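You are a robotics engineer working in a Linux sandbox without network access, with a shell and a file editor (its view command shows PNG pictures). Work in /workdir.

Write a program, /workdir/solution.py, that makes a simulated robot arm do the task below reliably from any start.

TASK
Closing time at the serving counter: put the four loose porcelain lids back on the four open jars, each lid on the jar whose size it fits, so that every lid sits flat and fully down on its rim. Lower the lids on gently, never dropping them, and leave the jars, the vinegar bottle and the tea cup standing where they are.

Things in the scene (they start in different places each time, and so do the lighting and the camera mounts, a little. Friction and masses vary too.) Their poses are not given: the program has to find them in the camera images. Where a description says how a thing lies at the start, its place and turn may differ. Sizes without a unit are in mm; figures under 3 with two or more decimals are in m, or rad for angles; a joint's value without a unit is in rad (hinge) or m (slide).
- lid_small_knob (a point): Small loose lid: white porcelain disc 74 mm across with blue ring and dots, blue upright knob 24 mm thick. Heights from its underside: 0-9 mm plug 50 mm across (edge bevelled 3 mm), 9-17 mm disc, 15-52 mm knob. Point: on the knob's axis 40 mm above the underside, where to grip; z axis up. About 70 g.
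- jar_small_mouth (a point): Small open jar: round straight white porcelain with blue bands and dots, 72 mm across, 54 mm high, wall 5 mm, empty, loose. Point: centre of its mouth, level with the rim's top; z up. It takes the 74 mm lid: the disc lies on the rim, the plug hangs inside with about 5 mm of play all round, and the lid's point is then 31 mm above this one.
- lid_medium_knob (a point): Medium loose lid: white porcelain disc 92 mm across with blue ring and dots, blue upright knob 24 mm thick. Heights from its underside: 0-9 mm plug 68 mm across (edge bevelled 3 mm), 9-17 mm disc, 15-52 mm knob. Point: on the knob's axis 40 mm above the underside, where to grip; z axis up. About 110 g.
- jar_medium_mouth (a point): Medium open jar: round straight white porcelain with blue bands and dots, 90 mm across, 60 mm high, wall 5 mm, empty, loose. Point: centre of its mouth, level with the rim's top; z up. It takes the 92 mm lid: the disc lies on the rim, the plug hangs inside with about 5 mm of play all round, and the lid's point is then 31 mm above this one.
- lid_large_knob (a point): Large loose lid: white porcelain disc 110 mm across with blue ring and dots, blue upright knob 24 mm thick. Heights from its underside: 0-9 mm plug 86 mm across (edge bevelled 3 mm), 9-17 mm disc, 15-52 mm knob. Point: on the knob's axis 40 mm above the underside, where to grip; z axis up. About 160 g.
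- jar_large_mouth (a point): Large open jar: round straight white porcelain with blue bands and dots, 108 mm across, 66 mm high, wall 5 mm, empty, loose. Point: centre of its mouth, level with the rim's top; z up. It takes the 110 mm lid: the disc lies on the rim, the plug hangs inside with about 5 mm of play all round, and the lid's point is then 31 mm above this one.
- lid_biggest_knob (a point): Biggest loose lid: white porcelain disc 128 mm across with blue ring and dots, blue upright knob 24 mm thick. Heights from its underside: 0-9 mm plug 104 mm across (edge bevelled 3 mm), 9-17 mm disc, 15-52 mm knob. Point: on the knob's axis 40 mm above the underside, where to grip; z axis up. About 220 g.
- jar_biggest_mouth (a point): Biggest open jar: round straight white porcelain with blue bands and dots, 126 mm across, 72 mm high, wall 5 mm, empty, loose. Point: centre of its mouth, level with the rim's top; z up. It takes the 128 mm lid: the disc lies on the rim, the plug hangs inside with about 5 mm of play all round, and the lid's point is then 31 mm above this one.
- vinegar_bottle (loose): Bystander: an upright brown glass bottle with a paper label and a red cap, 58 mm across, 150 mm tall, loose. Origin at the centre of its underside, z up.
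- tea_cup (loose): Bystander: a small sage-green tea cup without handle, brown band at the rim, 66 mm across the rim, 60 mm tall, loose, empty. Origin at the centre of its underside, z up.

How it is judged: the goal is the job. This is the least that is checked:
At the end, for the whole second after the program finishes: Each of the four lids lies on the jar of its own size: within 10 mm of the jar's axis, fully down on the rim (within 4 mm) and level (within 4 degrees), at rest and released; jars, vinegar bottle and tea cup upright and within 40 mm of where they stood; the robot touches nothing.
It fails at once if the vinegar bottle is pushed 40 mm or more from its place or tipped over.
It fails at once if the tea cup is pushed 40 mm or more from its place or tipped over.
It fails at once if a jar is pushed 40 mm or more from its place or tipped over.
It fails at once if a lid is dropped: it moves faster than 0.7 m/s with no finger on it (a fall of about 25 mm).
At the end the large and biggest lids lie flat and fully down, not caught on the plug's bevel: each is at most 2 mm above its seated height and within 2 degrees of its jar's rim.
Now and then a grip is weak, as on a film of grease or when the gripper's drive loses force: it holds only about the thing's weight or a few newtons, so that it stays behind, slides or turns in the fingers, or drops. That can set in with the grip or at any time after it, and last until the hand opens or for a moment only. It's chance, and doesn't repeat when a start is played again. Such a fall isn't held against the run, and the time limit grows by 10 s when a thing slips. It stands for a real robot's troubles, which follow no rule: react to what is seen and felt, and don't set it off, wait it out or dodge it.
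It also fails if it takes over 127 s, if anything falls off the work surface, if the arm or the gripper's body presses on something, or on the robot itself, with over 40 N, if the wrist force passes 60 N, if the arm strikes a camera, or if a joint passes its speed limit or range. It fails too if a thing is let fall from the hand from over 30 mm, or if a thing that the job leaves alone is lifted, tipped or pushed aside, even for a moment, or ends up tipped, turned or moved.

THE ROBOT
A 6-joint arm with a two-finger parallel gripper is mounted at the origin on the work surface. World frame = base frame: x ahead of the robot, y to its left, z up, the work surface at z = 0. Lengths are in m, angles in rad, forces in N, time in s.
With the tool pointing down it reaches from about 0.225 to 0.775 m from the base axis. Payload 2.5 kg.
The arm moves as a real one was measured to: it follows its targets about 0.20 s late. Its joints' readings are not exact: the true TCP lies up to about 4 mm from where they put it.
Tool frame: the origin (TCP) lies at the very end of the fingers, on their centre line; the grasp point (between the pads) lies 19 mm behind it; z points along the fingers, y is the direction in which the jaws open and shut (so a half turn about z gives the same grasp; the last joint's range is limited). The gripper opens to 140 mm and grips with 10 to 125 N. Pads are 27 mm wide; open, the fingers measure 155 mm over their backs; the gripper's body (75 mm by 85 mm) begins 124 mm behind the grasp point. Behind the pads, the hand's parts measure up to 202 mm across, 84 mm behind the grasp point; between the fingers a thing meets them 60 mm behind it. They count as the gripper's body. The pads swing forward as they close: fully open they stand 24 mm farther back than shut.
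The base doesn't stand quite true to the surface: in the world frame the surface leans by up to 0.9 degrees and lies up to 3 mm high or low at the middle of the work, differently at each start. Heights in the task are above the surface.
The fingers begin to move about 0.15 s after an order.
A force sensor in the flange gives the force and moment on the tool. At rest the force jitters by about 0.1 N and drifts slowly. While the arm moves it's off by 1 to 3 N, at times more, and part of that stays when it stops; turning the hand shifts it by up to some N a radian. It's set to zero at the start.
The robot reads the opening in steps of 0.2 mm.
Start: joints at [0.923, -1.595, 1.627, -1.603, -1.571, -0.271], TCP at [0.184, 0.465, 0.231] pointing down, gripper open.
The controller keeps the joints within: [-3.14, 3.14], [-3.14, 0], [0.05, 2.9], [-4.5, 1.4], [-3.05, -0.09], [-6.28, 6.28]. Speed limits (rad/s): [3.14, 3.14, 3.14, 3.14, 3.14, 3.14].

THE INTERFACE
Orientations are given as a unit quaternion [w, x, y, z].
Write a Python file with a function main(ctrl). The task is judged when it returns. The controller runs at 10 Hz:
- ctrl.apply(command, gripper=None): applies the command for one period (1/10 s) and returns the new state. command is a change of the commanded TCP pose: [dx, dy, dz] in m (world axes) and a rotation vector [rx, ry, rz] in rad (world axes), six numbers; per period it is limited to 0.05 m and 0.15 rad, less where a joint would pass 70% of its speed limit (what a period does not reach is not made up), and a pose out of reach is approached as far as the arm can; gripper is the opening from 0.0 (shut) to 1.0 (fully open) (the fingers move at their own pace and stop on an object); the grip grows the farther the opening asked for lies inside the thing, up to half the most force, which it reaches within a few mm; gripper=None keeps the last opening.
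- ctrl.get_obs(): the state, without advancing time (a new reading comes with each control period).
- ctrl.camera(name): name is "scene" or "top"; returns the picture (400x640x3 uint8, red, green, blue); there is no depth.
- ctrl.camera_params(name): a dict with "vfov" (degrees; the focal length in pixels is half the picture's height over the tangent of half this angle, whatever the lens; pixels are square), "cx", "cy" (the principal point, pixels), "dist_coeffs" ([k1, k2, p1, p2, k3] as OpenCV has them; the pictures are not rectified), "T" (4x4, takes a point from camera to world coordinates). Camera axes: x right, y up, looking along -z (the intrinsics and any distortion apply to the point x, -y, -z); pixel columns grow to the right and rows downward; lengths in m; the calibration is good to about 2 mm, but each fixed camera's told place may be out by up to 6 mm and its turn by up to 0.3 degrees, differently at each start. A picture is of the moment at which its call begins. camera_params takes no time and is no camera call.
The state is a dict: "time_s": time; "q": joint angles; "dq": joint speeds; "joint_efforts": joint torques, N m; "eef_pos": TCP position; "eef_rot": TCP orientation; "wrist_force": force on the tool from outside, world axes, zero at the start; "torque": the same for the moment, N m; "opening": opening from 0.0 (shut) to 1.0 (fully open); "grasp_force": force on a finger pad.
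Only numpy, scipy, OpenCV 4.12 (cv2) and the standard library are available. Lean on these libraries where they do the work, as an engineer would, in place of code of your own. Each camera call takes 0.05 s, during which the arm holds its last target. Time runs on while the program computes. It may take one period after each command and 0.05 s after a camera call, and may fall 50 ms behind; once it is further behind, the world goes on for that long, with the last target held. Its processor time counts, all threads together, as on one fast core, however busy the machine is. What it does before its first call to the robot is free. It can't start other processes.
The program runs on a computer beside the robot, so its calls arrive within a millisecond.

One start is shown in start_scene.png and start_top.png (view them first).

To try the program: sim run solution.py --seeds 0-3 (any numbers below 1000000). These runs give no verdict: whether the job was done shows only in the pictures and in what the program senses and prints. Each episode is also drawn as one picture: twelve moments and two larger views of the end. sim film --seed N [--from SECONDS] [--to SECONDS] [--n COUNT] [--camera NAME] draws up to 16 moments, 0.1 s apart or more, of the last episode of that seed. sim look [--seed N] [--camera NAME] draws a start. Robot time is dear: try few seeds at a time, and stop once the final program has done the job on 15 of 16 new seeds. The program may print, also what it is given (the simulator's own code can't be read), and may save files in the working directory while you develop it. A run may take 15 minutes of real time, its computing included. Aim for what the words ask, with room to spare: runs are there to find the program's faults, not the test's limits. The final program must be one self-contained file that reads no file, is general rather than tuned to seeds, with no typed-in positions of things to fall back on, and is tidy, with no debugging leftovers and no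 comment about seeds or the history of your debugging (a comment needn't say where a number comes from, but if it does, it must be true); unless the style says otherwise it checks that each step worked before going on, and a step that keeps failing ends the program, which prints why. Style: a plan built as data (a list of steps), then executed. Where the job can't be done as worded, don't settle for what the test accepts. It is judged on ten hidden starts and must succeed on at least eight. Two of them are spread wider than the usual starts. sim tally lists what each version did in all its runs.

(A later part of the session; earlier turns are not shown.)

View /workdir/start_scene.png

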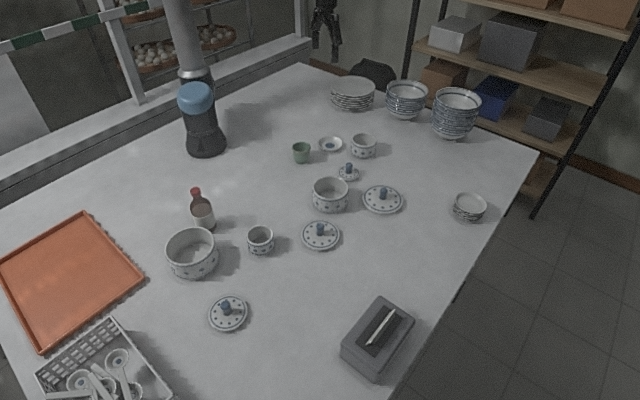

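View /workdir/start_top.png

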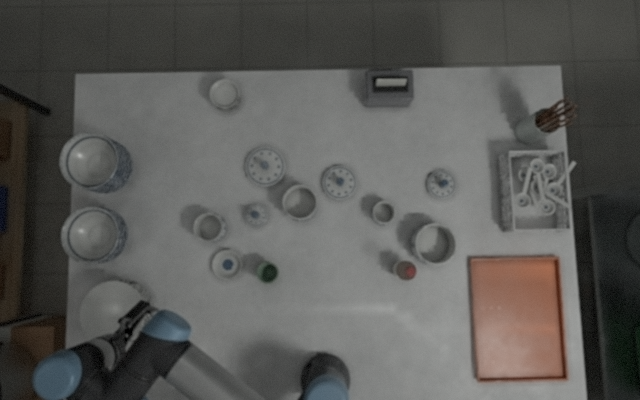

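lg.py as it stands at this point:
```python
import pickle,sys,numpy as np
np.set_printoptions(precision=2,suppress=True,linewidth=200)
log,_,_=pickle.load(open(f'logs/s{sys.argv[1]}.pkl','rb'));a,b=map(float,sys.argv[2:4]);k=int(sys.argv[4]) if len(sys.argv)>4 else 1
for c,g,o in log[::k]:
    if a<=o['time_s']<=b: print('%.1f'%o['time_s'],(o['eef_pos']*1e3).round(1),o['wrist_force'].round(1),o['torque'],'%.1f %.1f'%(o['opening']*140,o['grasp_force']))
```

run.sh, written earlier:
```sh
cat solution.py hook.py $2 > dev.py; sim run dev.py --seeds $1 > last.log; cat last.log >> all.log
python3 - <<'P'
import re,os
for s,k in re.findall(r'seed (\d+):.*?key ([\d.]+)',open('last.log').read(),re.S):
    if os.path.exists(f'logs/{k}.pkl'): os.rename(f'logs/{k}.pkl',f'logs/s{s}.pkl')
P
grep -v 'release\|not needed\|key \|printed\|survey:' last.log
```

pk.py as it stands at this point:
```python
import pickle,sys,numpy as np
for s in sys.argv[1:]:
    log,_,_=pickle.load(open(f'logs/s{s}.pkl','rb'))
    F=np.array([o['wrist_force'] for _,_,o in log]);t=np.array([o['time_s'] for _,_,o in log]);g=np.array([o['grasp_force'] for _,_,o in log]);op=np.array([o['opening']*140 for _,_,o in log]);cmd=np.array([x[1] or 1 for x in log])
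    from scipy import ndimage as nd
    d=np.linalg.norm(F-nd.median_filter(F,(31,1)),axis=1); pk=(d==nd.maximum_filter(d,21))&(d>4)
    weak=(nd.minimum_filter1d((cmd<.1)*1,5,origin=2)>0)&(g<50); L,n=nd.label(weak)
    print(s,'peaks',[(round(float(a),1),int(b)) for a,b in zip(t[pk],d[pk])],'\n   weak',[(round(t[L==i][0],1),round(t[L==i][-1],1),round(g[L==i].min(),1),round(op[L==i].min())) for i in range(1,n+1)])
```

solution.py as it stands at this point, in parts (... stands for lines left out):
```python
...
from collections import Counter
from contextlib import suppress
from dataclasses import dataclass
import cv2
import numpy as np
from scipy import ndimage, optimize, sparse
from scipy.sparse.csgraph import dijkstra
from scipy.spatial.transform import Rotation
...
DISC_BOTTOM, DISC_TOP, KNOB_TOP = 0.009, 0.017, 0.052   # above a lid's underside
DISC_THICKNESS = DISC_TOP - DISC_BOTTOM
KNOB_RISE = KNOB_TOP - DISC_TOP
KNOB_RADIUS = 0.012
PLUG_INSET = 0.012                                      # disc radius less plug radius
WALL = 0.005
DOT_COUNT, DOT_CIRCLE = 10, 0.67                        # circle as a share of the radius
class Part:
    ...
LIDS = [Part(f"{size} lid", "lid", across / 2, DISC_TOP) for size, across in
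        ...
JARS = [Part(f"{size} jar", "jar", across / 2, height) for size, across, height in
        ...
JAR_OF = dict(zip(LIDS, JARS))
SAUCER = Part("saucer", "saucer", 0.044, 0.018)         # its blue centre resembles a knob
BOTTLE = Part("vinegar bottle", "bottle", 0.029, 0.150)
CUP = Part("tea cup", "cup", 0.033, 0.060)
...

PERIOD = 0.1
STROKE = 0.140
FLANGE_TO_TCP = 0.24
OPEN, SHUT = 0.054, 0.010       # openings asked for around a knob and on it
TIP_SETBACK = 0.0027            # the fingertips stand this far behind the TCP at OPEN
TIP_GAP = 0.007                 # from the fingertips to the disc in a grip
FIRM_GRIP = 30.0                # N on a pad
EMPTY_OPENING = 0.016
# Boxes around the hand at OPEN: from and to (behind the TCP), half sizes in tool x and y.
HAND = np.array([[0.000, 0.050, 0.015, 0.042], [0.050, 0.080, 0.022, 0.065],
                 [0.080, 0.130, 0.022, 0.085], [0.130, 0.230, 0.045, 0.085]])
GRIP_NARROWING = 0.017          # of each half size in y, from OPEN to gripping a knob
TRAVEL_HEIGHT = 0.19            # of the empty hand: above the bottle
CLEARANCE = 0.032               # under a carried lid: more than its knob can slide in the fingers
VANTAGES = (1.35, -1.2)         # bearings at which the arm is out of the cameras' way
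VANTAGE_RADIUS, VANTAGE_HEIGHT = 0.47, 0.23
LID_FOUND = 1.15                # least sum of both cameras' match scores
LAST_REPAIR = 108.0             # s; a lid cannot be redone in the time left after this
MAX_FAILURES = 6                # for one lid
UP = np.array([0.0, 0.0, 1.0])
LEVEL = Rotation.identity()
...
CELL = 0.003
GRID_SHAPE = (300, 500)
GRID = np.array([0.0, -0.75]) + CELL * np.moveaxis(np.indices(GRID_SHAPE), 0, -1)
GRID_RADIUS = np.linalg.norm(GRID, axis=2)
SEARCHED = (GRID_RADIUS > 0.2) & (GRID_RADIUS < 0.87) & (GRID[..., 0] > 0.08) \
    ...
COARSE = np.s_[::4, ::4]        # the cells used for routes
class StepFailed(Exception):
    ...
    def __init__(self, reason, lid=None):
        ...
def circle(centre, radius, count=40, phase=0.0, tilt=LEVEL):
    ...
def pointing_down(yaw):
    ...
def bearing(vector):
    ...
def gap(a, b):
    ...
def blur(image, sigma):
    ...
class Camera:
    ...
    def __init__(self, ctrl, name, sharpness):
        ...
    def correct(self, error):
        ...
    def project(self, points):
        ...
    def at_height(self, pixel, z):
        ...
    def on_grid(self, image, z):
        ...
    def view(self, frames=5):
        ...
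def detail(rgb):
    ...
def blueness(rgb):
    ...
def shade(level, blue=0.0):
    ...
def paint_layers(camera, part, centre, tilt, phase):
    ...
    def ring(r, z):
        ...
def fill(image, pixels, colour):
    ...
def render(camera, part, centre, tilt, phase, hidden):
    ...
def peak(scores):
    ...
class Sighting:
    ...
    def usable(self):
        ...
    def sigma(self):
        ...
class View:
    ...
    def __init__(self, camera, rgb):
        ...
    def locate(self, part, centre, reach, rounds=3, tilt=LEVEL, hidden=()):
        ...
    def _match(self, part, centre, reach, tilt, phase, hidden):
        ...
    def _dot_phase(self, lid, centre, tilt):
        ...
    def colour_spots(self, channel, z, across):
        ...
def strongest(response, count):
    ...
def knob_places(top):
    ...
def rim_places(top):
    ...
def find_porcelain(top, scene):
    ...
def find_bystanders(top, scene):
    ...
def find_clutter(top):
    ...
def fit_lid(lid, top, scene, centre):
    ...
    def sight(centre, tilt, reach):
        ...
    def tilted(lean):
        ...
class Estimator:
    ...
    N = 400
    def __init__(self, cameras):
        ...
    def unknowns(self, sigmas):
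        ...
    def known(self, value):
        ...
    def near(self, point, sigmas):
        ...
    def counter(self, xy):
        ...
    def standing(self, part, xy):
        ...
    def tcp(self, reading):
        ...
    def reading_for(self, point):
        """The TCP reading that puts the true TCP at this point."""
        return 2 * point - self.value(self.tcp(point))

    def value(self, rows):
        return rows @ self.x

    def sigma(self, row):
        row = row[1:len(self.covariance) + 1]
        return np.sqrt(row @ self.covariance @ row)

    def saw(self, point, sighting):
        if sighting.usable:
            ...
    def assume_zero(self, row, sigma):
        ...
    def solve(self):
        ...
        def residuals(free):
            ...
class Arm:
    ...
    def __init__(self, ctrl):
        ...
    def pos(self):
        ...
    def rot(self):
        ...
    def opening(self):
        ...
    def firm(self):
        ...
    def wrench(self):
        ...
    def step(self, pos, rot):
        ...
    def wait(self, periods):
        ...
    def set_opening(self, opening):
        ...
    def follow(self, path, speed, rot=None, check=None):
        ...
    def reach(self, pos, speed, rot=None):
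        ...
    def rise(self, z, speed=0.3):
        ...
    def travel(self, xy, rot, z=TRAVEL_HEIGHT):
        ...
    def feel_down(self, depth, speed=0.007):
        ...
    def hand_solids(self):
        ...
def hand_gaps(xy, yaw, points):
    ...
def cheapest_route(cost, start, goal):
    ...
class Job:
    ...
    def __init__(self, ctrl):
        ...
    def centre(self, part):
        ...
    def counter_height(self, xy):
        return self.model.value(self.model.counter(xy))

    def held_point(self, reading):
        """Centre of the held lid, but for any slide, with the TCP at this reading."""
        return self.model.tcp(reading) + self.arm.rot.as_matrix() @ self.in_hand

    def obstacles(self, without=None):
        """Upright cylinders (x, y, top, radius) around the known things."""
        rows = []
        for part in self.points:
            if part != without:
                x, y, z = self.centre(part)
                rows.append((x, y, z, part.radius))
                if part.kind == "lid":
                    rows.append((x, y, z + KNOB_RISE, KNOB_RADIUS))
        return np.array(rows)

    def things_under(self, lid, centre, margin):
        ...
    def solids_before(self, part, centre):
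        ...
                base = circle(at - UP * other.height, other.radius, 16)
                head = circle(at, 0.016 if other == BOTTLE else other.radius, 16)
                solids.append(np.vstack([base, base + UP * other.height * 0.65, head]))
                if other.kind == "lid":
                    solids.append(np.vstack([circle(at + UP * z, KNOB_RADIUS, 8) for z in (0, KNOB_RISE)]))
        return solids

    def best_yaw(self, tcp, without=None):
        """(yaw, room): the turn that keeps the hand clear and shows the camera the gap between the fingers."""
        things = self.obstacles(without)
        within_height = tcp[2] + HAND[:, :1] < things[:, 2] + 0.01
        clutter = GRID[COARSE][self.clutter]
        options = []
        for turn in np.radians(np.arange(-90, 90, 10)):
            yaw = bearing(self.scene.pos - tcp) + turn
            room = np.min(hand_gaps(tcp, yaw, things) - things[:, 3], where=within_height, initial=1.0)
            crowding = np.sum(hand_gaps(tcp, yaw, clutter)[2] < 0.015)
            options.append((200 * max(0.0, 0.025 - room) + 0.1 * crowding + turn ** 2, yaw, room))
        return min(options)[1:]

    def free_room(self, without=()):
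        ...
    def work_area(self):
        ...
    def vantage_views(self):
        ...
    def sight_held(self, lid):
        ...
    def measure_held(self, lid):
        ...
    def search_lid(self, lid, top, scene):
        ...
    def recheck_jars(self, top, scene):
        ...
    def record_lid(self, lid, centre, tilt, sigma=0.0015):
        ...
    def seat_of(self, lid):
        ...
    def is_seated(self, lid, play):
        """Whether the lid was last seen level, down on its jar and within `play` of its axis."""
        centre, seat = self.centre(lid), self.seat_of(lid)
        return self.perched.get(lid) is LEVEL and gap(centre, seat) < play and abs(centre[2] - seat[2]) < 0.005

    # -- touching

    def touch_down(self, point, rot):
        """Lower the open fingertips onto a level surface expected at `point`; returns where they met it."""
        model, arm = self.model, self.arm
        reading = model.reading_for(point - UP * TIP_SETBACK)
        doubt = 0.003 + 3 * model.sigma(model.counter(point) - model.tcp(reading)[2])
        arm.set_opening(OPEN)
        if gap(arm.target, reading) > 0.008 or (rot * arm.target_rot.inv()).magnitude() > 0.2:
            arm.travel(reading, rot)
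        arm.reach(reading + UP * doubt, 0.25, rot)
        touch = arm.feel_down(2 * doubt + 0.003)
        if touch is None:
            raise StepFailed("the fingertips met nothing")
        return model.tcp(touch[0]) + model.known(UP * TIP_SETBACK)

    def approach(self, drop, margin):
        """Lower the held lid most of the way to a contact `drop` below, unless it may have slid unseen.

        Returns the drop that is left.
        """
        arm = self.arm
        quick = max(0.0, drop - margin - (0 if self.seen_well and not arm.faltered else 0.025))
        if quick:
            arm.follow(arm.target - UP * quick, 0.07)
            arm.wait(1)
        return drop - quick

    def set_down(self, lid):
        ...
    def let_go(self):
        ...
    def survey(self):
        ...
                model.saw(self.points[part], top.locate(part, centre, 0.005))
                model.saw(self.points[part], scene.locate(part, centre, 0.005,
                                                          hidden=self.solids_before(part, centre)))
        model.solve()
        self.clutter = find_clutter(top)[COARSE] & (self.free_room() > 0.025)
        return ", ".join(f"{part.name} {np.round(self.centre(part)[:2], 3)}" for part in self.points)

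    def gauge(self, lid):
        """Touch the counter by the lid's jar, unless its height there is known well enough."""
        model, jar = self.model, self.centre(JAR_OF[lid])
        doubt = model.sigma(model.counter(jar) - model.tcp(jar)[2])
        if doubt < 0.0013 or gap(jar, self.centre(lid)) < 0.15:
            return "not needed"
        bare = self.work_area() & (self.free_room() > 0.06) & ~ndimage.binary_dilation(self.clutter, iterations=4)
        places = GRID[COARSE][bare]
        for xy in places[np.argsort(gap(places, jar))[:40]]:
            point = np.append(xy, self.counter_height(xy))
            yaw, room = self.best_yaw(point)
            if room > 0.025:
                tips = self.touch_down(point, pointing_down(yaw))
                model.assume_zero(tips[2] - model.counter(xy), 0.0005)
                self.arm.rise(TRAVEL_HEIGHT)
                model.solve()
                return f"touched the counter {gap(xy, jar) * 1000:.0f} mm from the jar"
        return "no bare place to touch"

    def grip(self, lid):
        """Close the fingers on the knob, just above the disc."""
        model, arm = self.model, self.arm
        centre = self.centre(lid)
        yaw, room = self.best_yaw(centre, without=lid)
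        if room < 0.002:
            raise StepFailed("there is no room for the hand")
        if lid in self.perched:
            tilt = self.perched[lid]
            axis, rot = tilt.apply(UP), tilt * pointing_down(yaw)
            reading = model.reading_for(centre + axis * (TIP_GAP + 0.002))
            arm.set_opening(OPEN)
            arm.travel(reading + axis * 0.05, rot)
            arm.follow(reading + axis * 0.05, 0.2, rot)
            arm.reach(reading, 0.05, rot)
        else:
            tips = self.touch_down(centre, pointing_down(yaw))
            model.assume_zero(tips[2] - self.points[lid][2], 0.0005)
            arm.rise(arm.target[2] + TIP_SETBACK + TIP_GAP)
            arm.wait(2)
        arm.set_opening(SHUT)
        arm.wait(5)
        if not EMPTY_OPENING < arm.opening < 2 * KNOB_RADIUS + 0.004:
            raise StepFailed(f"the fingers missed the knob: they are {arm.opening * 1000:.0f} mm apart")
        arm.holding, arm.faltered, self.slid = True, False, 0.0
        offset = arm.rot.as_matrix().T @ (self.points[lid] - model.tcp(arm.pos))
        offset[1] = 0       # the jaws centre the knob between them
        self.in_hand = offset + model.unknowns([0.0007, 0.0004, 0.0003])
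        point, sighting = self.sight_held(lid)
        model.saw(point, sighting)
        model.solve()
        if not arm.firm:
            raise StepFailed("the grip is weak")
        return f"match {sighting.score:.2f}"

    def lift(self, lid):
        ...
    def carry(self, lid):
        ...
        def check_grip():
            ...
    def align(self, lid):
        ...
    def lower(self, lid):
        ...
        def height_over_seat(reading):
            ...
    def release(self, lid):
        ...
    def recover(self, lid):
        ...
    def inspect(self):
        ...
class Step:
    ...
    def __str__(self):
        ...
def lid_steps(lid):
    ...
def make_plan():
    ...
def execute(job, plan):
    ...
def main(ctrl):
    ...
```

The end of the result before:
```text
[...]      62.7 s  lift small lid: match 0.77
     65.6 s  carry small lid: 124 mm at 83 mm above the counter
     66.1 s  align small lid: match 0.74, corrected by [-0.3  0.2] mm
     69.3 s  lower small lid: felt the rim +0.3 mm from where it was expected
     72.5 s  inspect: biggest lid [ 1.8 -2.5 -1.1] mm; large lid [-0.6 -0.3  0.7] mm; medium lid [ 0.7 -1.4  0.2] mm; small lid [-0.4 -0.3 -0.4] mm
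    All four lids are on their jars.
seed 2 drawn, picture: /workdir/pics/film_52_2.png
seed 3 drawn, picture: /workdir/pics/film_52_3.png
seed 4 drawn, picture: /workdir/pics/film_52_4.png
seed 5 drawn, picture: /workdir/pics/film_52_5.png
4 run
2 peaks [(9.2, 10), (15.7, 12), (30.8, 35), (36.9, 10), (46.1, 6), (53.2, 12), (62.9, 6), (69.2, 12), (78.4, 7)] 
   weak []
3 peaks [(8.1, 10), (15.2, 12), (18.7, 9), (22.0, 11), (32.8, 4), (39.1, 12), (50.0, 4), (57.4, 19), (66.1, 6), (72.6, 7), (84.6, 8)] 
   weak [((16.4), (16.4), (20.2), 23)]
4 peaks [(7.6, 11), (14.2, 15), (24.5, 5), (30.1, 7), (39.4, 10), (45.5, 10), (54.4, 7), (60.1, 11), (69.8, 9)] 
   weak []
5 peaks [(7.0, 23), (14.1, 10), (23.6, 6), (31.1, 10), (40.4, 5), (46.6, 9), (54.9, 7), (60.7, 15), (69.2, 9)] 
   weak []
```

```bash
cd /workdir; python3 lg.py 2 30.4 31.3; python3 lg.py 5 6.6 7.4; cat > tb.py <<'E'
import pickle,sys,numpy as np,re
from solution import *
np.set_printoptions(precision=1,suppress=True)
txt=open('all.log').read()
for s in sys.argv[1:]:
    log,ims,_=pickle.load(open(f'logs/s{s}.pkl','rb')); T=ims[0]
    blk=txt[txt.rindex(f'seed {s}: ran'):]; blk=blk[:re.search('All four|Stopped',blk).start()]
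    ev=[(float(t),a,l) for t,a,l in re.findall(r'([\d.]+) s  (\w+) (\w+) lid',blk)]
    A=[];b=[];gz=None;names=[]
    for t,h,r in T:
        if r is None: continue
        e=next(e for e in ev if e[0]>=t-.06); k=['biggest','large','medium','small'].index(e[2]); c=r[0]*1e3
        if e[1]=='gauge': A.append([1,c[0]-450,c[1],0,0]);b.append(c[2])
        elif e[1]=='grip':
            A.append([1,c[0]-450,c[1],1,0]);b.append(c[2]-17); gz=next(o['eef_pos'][2] for _,_,o in log if o['time_s']>t and o['grasp_force']>20 and o['opening']<.2)*1e3-c[2]
        elif e[1]=='lower': A.append([1,c[0]-450,c[1],1,1]);b.append(c[2]-gz-17-JARS[k].height*1e3+9)
        else: continue
        names.append(e[1][:2]+str(k))
    A=np.array(A);x=np.linalg.lstsq(A,b,rcond=None)[0];print(s,'slope',x[1:3]*1e3,'disc-17, seat',x[3:],dict(zip(names,np.round(b-A@x,1).tolist())))
E
python3 tb.py 2 3 4 5
```

```text
30.4 [ 275.7 -270.4   -3.5] [-3.2 -1.1  0.4] [-0.02 -0.04 -0.03] 53.9 0.0
30.6 [ 275.7 -270.4   -4.2] [-3.2 -0.8  0.1] [-0.01 -0.03 -0.03] 53.9 0.0
30.6 [ 275.7 -270.5   -4.6] [-9.3  6.5 25.1] [3.2  1.54 0.21] 53.9 12.4
30.8 [ 275.8 -270.5   -4.7] [-11.6   9.8  33.3] [4.56 2.31 0.33] 54.1 16.5
30.9 [ 275.7 -270.4   -4.3] [-3.4 -0.9 -0. ] [-0.03 -0.03 -0.03] 53.9 0.0
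30.9 [ 275.7 -270.4   -4. ] [-3.2 -1.1 -0.1] [-0.01 -0.03 -0.03] 53.9 0.0
31.1 [ 275.7 -270.3   -3. ] [-3.  -1.1 -0.7] [-0.02 -0.03 -0.02] 53.9 0.0
31.1 [ 275.6 -270.2    0.7] [-3.1 -0.8 -1.1] [-0.   -0.05 -0.03] 53.9 0.0
31.2 [ 275.6 -270.3    9.5] [-3.  -1.3 -1.3] [-0.01 -0.03 -0.04] 53.9 0.0
6.6 [300.  366.    5.8] [ 3.7 -0.7  0.2] [-0.05 -0.23 -0.08] 53.9 0.0
6.7 [300.  366.    5.1] [ 3.7 -1.1  0.3] [-0.06 -0.23 -0.08] 53.9 0.0
6.8 [300.  366.    4.4] [ 3.8 -1.1  0.2] [-0.04 -0.22 -0.08] 53.9 0.0
6.9 [300.1 366.1   4. ] [-1.8 -5.2 15.8] [-1.01  1.65  0.08] 53.9 7.9
7.0 [300.1 366.2   3.9] [-4.3 -7.4 21.2] [-1.65  2.44  0.15] 53.9 10.7
7.1 [300.  366.    4.2] [ 3.1 -1.5  0.4] [-0.18 -0.12 -0.08] 53.9 0.2
7.2 [300.  366.    4.5] [ 3.5 -1.1 -0.4] [-0.05 -0.23 -0.08] 53.9 0.0
7.3 [299.9 365.9   5.3] [ 3.3 -0.9 -0.4] [-0.07 -0.22 -0.08] 53.9 0.0
2 slope [6.4 9.2] disc-17, seat [-3.1  0.7] {'ga0': -0.2, 'gr0': 0.0, 'lo0': -0.1, 'ga1': 0.2, 'gr1': 0.4, 'lo1': -0.3, 'gr2': -0.0, 'lo2': 0.1, 'gr3': -0.4, 'lo3': 0.2}
3 slope [17.8  4.1] disc-17, seat [-3.   0.9] {'ga0': -0.0, 'gr0': -0.0, 'lo0': 0.2, 'gr1': 0.4, 'lo1': 0.3, 'gr2': -0.3, 'lo2': 0.0, 'gr3': -0.0, 'lo3': -0.6}
4 slope [-4.2 -3.1] disc-17, seat [-3.   0.4] {'ga0': 0.0, 'gr0': 0.1, 'lo0': -0.1, 'gr1': 0.2, 'lo1': -0.3, 'gr2': -0.0, 'lo2': 0.2, 'gr3': -0.2, 'lo3': 0.2}
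5 slope [ 2.9 12.8] disc-17, seat [-3.5  0.5] {'ga0': 0.0, 'gr0': -0.2, 'lo0': 0.5, 'gr1': 0.5, 'lo1': 0.3, 'gr2': -0.1, 'lo2': -0.5, 'gr3': -0.2, 'lo3': -0.3}
```

```bash
cd /workdir; python3 - <<'E'
s=open('solution.py').read()
def rep(a,b,n=1):
    global s
    assert s.count(a)>=1,a
    s=s.replace(a,b)
def between(a,b,new):
    global s
    i=s.index(a); j=s.index(b,i); s=s[:i]+new+s[j:]
between("    def sigma(self, row):","    def saw",'''    def sigma(self, row, measuring=()):
        """Standard deviation of a quantity, now or after measuring others to TOUCH_SIGMA."""
        rows = np.array([row, *measuring])[:, 1:len(self.covariance) + 1]
        joint = rows @ self.covariance @ rows.T + np.diag([0] + [TOUCH_SIGMA ** 2] * len(measuring))
        return np.linalg.inv(joint)[0, 0] ** -0.5

''')
rep("FIRM_GRIP =","TOUCH_SIGMA = 0.0005            # of a height found by touch\nFIRM_GRIP =")
between("    def touch_down","    def approach",'''    def height_by_arm(self, part):
        """The reading of TCP height that goes with a part's centre, in the model's unknowns."""
        centre = self.centre(part)
        return self.points[part][2] - self.model.tcp(centre)[2] + self.model.known(centre[2])

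    def hand_pose(self, lid):
        """Orientation of the hand for taking a lid where it lies."""
        yaw, room = self.best_yaw(self.centre(lid), without=lid)
        if room < 0.002:
            raise StepFailed(f"there is no room for the hand at the {lid.name}")
        return self.perched.get(lid, LEVEL) * pointing_down(yaw)

    def touch_disc(self, lid):
        """Measure a lid's height by lowering the open fingertips onto its disc, either side of the knob."""
        model, arm, rot = self.model, self.arm, self.hand_pose(lid)
        reading = model.reading_for(self.centre(lid) - UP * TIP_SETBACK)
        doubt = 0.003 + 3 * model.sigma(self.height_by_arm(lid))
        arm.set_opening(OPEN)
        if gap(arm.target, reading) > 0.008 or (rot * arm.target_rot.inv()).magnitude() > 0.2:
            arm.travel(reading, rot)
        arm.reach(reading + UP * doubt, 0.25, rot)
        touch = arm.feel_down(2 * doubt + 0.003)
        if touch is None:
            raise StepFailed(f"the fingertips did not meet the {lid.name}")
        model.assume_zero(self.height_by_arm(lid) - model.known(touch[0][2] + TIP_SETBACK), TOUCH_SIGMA)

''')
between("    def gauge","    def grip",'''    def gauge(self, lid):
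        """Touch another loose lid first, if that tells much about the height of this lid's jar."""
        def doubt(*touched):
            return self.model.sigma(self.height_by_arm(JAR_OF[lid]), [self.height_by_arm(t) for t in touched])

        others = [other for other in LIDS if other != lid and other not in self.perched]
        other = min(others, key=lambda other: doubt(lid, other), default=lid)
        if doubt(lid) < max(0.0012, 1.25 * doubt(lid, other)):
            return "not needed"
        self.touch_disc(other)
        self.arm.rise(TRAVEL_HEIGHT)
        self.model.solve()
        return f"touched the {other.name}; the jar's height will be known to {doubt(lid) * 1000:.1f} mm"

''')
between("        centre = self.centre(lid)\n        yaw, room","            reading = model.reading_for(centre + axis",'''        if lid in self.perched:
            axis, rot = self.perched[lid].apply(UP), self.hand_pose(lid)
''')
rep("reading_for(centre + axis","reading_for(self.centre(lid) + axis")
rep('''            tips = self.touch_down(centre, pointing_down(yaw))
            model.assume_zero(tips[2] - self.points[lid][2], 0.0005)
''','''            self.touch_disc(lid)
''')
rep("def best_yaw(self, tcp, without=None)","def best_yaw(self, tcp, without)")
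rep("def obstacles(self, without=None)","def obstacles(self, without)")
open('solution.py','w').write(s)
E
cat > inj.py <<'E'

_carry=Job.carry; _done=set()
def _c(self,lid):
    share={0:.5,1:.88,2:.78,3:.97}[LIDS.index(lid)]
    if lid in _done or LIDS.index(lid) not in WHICH: return _carry(self,lid)
    _done.add(lid); arm=self.arm; st=arm.step; J=self.centre(JAR_OF[lid]); d0=gap(arm.pos,J)
    trig={0:d0*.5,1:.045,2:.075,3:.025}[LIDS.index(lid)]
    def step(p,r):
        if gap(arm.pos,J)<trig+.03 and arm.holding:
            print('   INJECTED DROP',arm.obs['time_s']); arm.step=st; arm.set_opening(.04); st(p,r); arm.set_opening(SHUT); arm.k=0
            def s2(p,r):
                arm.k+=1; arm.set_opening(.04 if arm.k<3 else SHUT)
                if arm.k>=3: arm.step=st
                st(p,r)
            arm.step=s2; return
        st(p,r)
    arm.step=step
    return _carry(self,lid)
Job.carry=_c
WHICH=(0,1,2,3)
E
bash run.sh 6-7 inj.py
```

```text
seed 6: ran (129.6 s, 5.0 s of it while the program computed)
  peaks (forces smoothed over 0.04 s; joint_speed as a share of its limit): {'wrist_N': 22.7, 'joint_speed': 0.46}
      8.9 s  gauge biggest lid: touched the small lid; the jar's height will be known to 0.9 mm
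     14.7 s  grip biggest lid: match 0.94
     15.7 s  lift biggest lid: match 0.94
       INJECTED DROP 19.2917
     19.5 s  carry biggest lid FAILED: the grip went weak on the way
     23.0 s  recover biggest lid: at [0.27  0.048 0.019], tilted 0 deg, match 1.86
     30.3 s  grip biggest lid: match 0.89
     31.3 s  lift biggest lid: match 0.86
     35.0 s  carry biggest lid: 285 mm at 109 mm above the counter
     35.5 s  align biggest lid: match 0.72, corrected by [0.4 1.5] mm
     38.6 s  lower biggest lid: felt the rim +0.8 mm from where it was expected
     45.9 s  grip large lid: match 0.90
     46.9 s  lift large lid: match 0.90
       INJECTED DROP 48.9917
     49.6 s  carry large lid FAILED: the lid slipped out of the fingers
     52.4 s  recover large lid: at [ 0.427 -0.183  0.08 ], tilted 10 deg, match 1.74
     58.0 s  grip large lid: match 0.57
     60.0 s  lift large lid: match 0.86
     61.2 s  carry large lid: 13 mm at 101 mm above the counter
     61.7 s  align large lid: match 0.85, corrected by [ 0. -0.] mm
     64.9 s  lower large lid: felt the rim +0.4 mm from where it was expected
     71.3 s  grip medium lid: match 0.74
     72.3 s  lift medium lid: match 0.71
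       INJECTED DROP 75.5167
     76.1 s  carry medium lid FAILED: the lid slipped out of the fingers
     78.8 s  recover medium lid: at [0.413 0.418 0.019], tilted 0 deg, match 1.71
     85.1 s  grip medium lid: match 0.64
     86.1 s  lift medium lid: match 0.60
     88.9 s  carry medium lid: 94 mm at 97 mm above the counter
     89.4 s  align medium lid: match 0.44, corrected by [0.1 0.1] mm
     95.8 s  lower medium lid: felt the rim +0.3 mm from where it was expected
    102.2 s  grip small lid: match 0.59
    103.2 s  lift small lid: match 0.55
       INJECTED DROP 105.7833
    106.4 s  carry small lid FAILED: the lid slipped out of the fingers
    110.1 s  recover small lid: at [0.671 0.042 0.068], tilted 16 deg, match 1.50
    116.4 s  grip small lid: match 0.66
    118.4 s  lift small lid: match 0.69
    119.7 s  carry small lid: 5 mm at 88 mm above the counter
    120.2 s  align small lid: match 0.68, corrected by [ 0.3 -0.1] mm
    123.2 s  lower small lid: felt the rim +0.7 mm from where it was expected
    127.0 s  inspect: biggest lid [-0.5  1.3 -1.5] mm; large lid [-0.1 -0.   0. ] mm; medium lid [ 0.5  0.6 -0.8] mm; small lid [-1.1  1.3 -0.2] mm
    All four lids are on their jars.
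seed 7: ran (136.72 s, 6.82 s of it while the program computed)
  peaks (forces smoothed over 0.04 s; joint_speed as a share of its limit): {'wrist_N': 13.59, 'joint_speed': 0.51}
      9.2 s  gauge biggest lid: touched the small lid; the jar's height will be known to 0.8 mm
     14.5 s  grip biggest lid: match 0.95
     15.5 s  lift biggest lid FAILED: the grip is weak: the lid slid 0 mm
     18.9 s  recover biggest lid: set down on the counter
     21.6 s  grip biggest lid: match 0.94
     22.6 s  lift biggest lid: match 0.93
       INJECTED DROP 25.4167
     26.0 s  carry biggest lid FAILED: the lid slipped out of the fingers
     29.0 s  recover biggest lid: at [ 0.681 -0.275  0.016], tilted 0 deg, match 1.85
     36.1 s  grip biggest lid: match 0.94
     37.1 s  lift biggest lid: match 0.94
     40.3 s  carry biggest lid: 143 mm at 102 mm above the counter
     40.7 s  align biggest lid: match 0.94, corrected by [-0.5 -0.3] mm
     43.9 s  lower biggest lid: felt the rim +0.1 mm from where it was expected
     51.6 s  grip large lid: match 0.78
     52.6 s  lift large lid: match 0.76
       INJECTED DROP 56.8083
     57.4 s  carry large lid FAILED: the lid slipped out of the fingers
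     60.5 s  recover large lid: at [ 0.589 -0.154  0.079], tilted 15 deg, match 1.82
     66.7 s  grip large lid: match 0.72
     68.8 s  lift large lid: match 0.91
     70.1 s  carry large lid: 11 mm at 98 mm above the counter
     70.6 s  align large lid: match 0.92, corrected by [ 0.3 -0.6] mm
     73.5 s  lower large lid: felt the rim +2.0 mm from where it was expected
     80.0 s  grip medium lid: match 0.81
     81.0 s  lift medium lid: match 0.77
       INJECTED DROP 83.15
     83.8 s  carry medium lid FAILED: the lid slipped out of the fingers
     86.8 s  recover medium lid: at [0.498 0.018 0.018], tilted 0 deg, match 1.74
     93.8 s  grip medium lid: match 0.79
     94.8 s  lift medium lid: match 0.78
     98.2 s  carry medium lid: 106 mm at 92 mm above the counter
     98.7 s  align medium lid: match 0.81, corrected by [-0.6  0. ] mm
    101.8 s  lower medium lid: felt the rim +0.8 mm from where it was expected
    108.3 s  grip small lid: match 0.85
    109.3 s  lift small lid: match 0.83
       INJECTED DROP 111.3
    111.9 s  carry small lid FAILED: the lid slipped out of the fingers
    114.5 s  recover small lid: at [ 0.346 -0.258  0.06 ], tilted 13 deg, match 1.38
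    114.5 s  grip small lid FAILED: there is no room for the hand at the small lid
    116.3 s  recover small lid: at [ 0.346 -0.258  0.061], tilted 12 deg, match 1.39
    121.6 s  grip small lid: match 0.54
    123.5 s  lift small lid FAILED: the grip is weak: the lid slid 0 mm
    130.6 s  recover small lid: at [ 0.344 -0.257  0.057], tilted 0 deg, match 1.42
    130.6 s  grip small lid FAILED: there is no room for the hand at the small lid
    132.4 s  recover small lid: at [ 0.344 -0.257  0.057], tilted 0 deg, match 1.45
    132.4 s  grip small lid FAILED: there is no room for the hand at the small lid
    134.3 s  recover small lid: at [ 0.344 -0.257  0.057], tilted 0 deg, match 1.44
    134.3 s  grip small lid FAILED: there is no room for the hand at the small lid
    Stopped: grip small lid keeps failing: there is no room for the hand at the small lid
seed 6 drawn, picture: /workdir/pics/film_54_6.png
seed 7 drawn, picture: /workdir/pics/film_54_7.png
2 run
```

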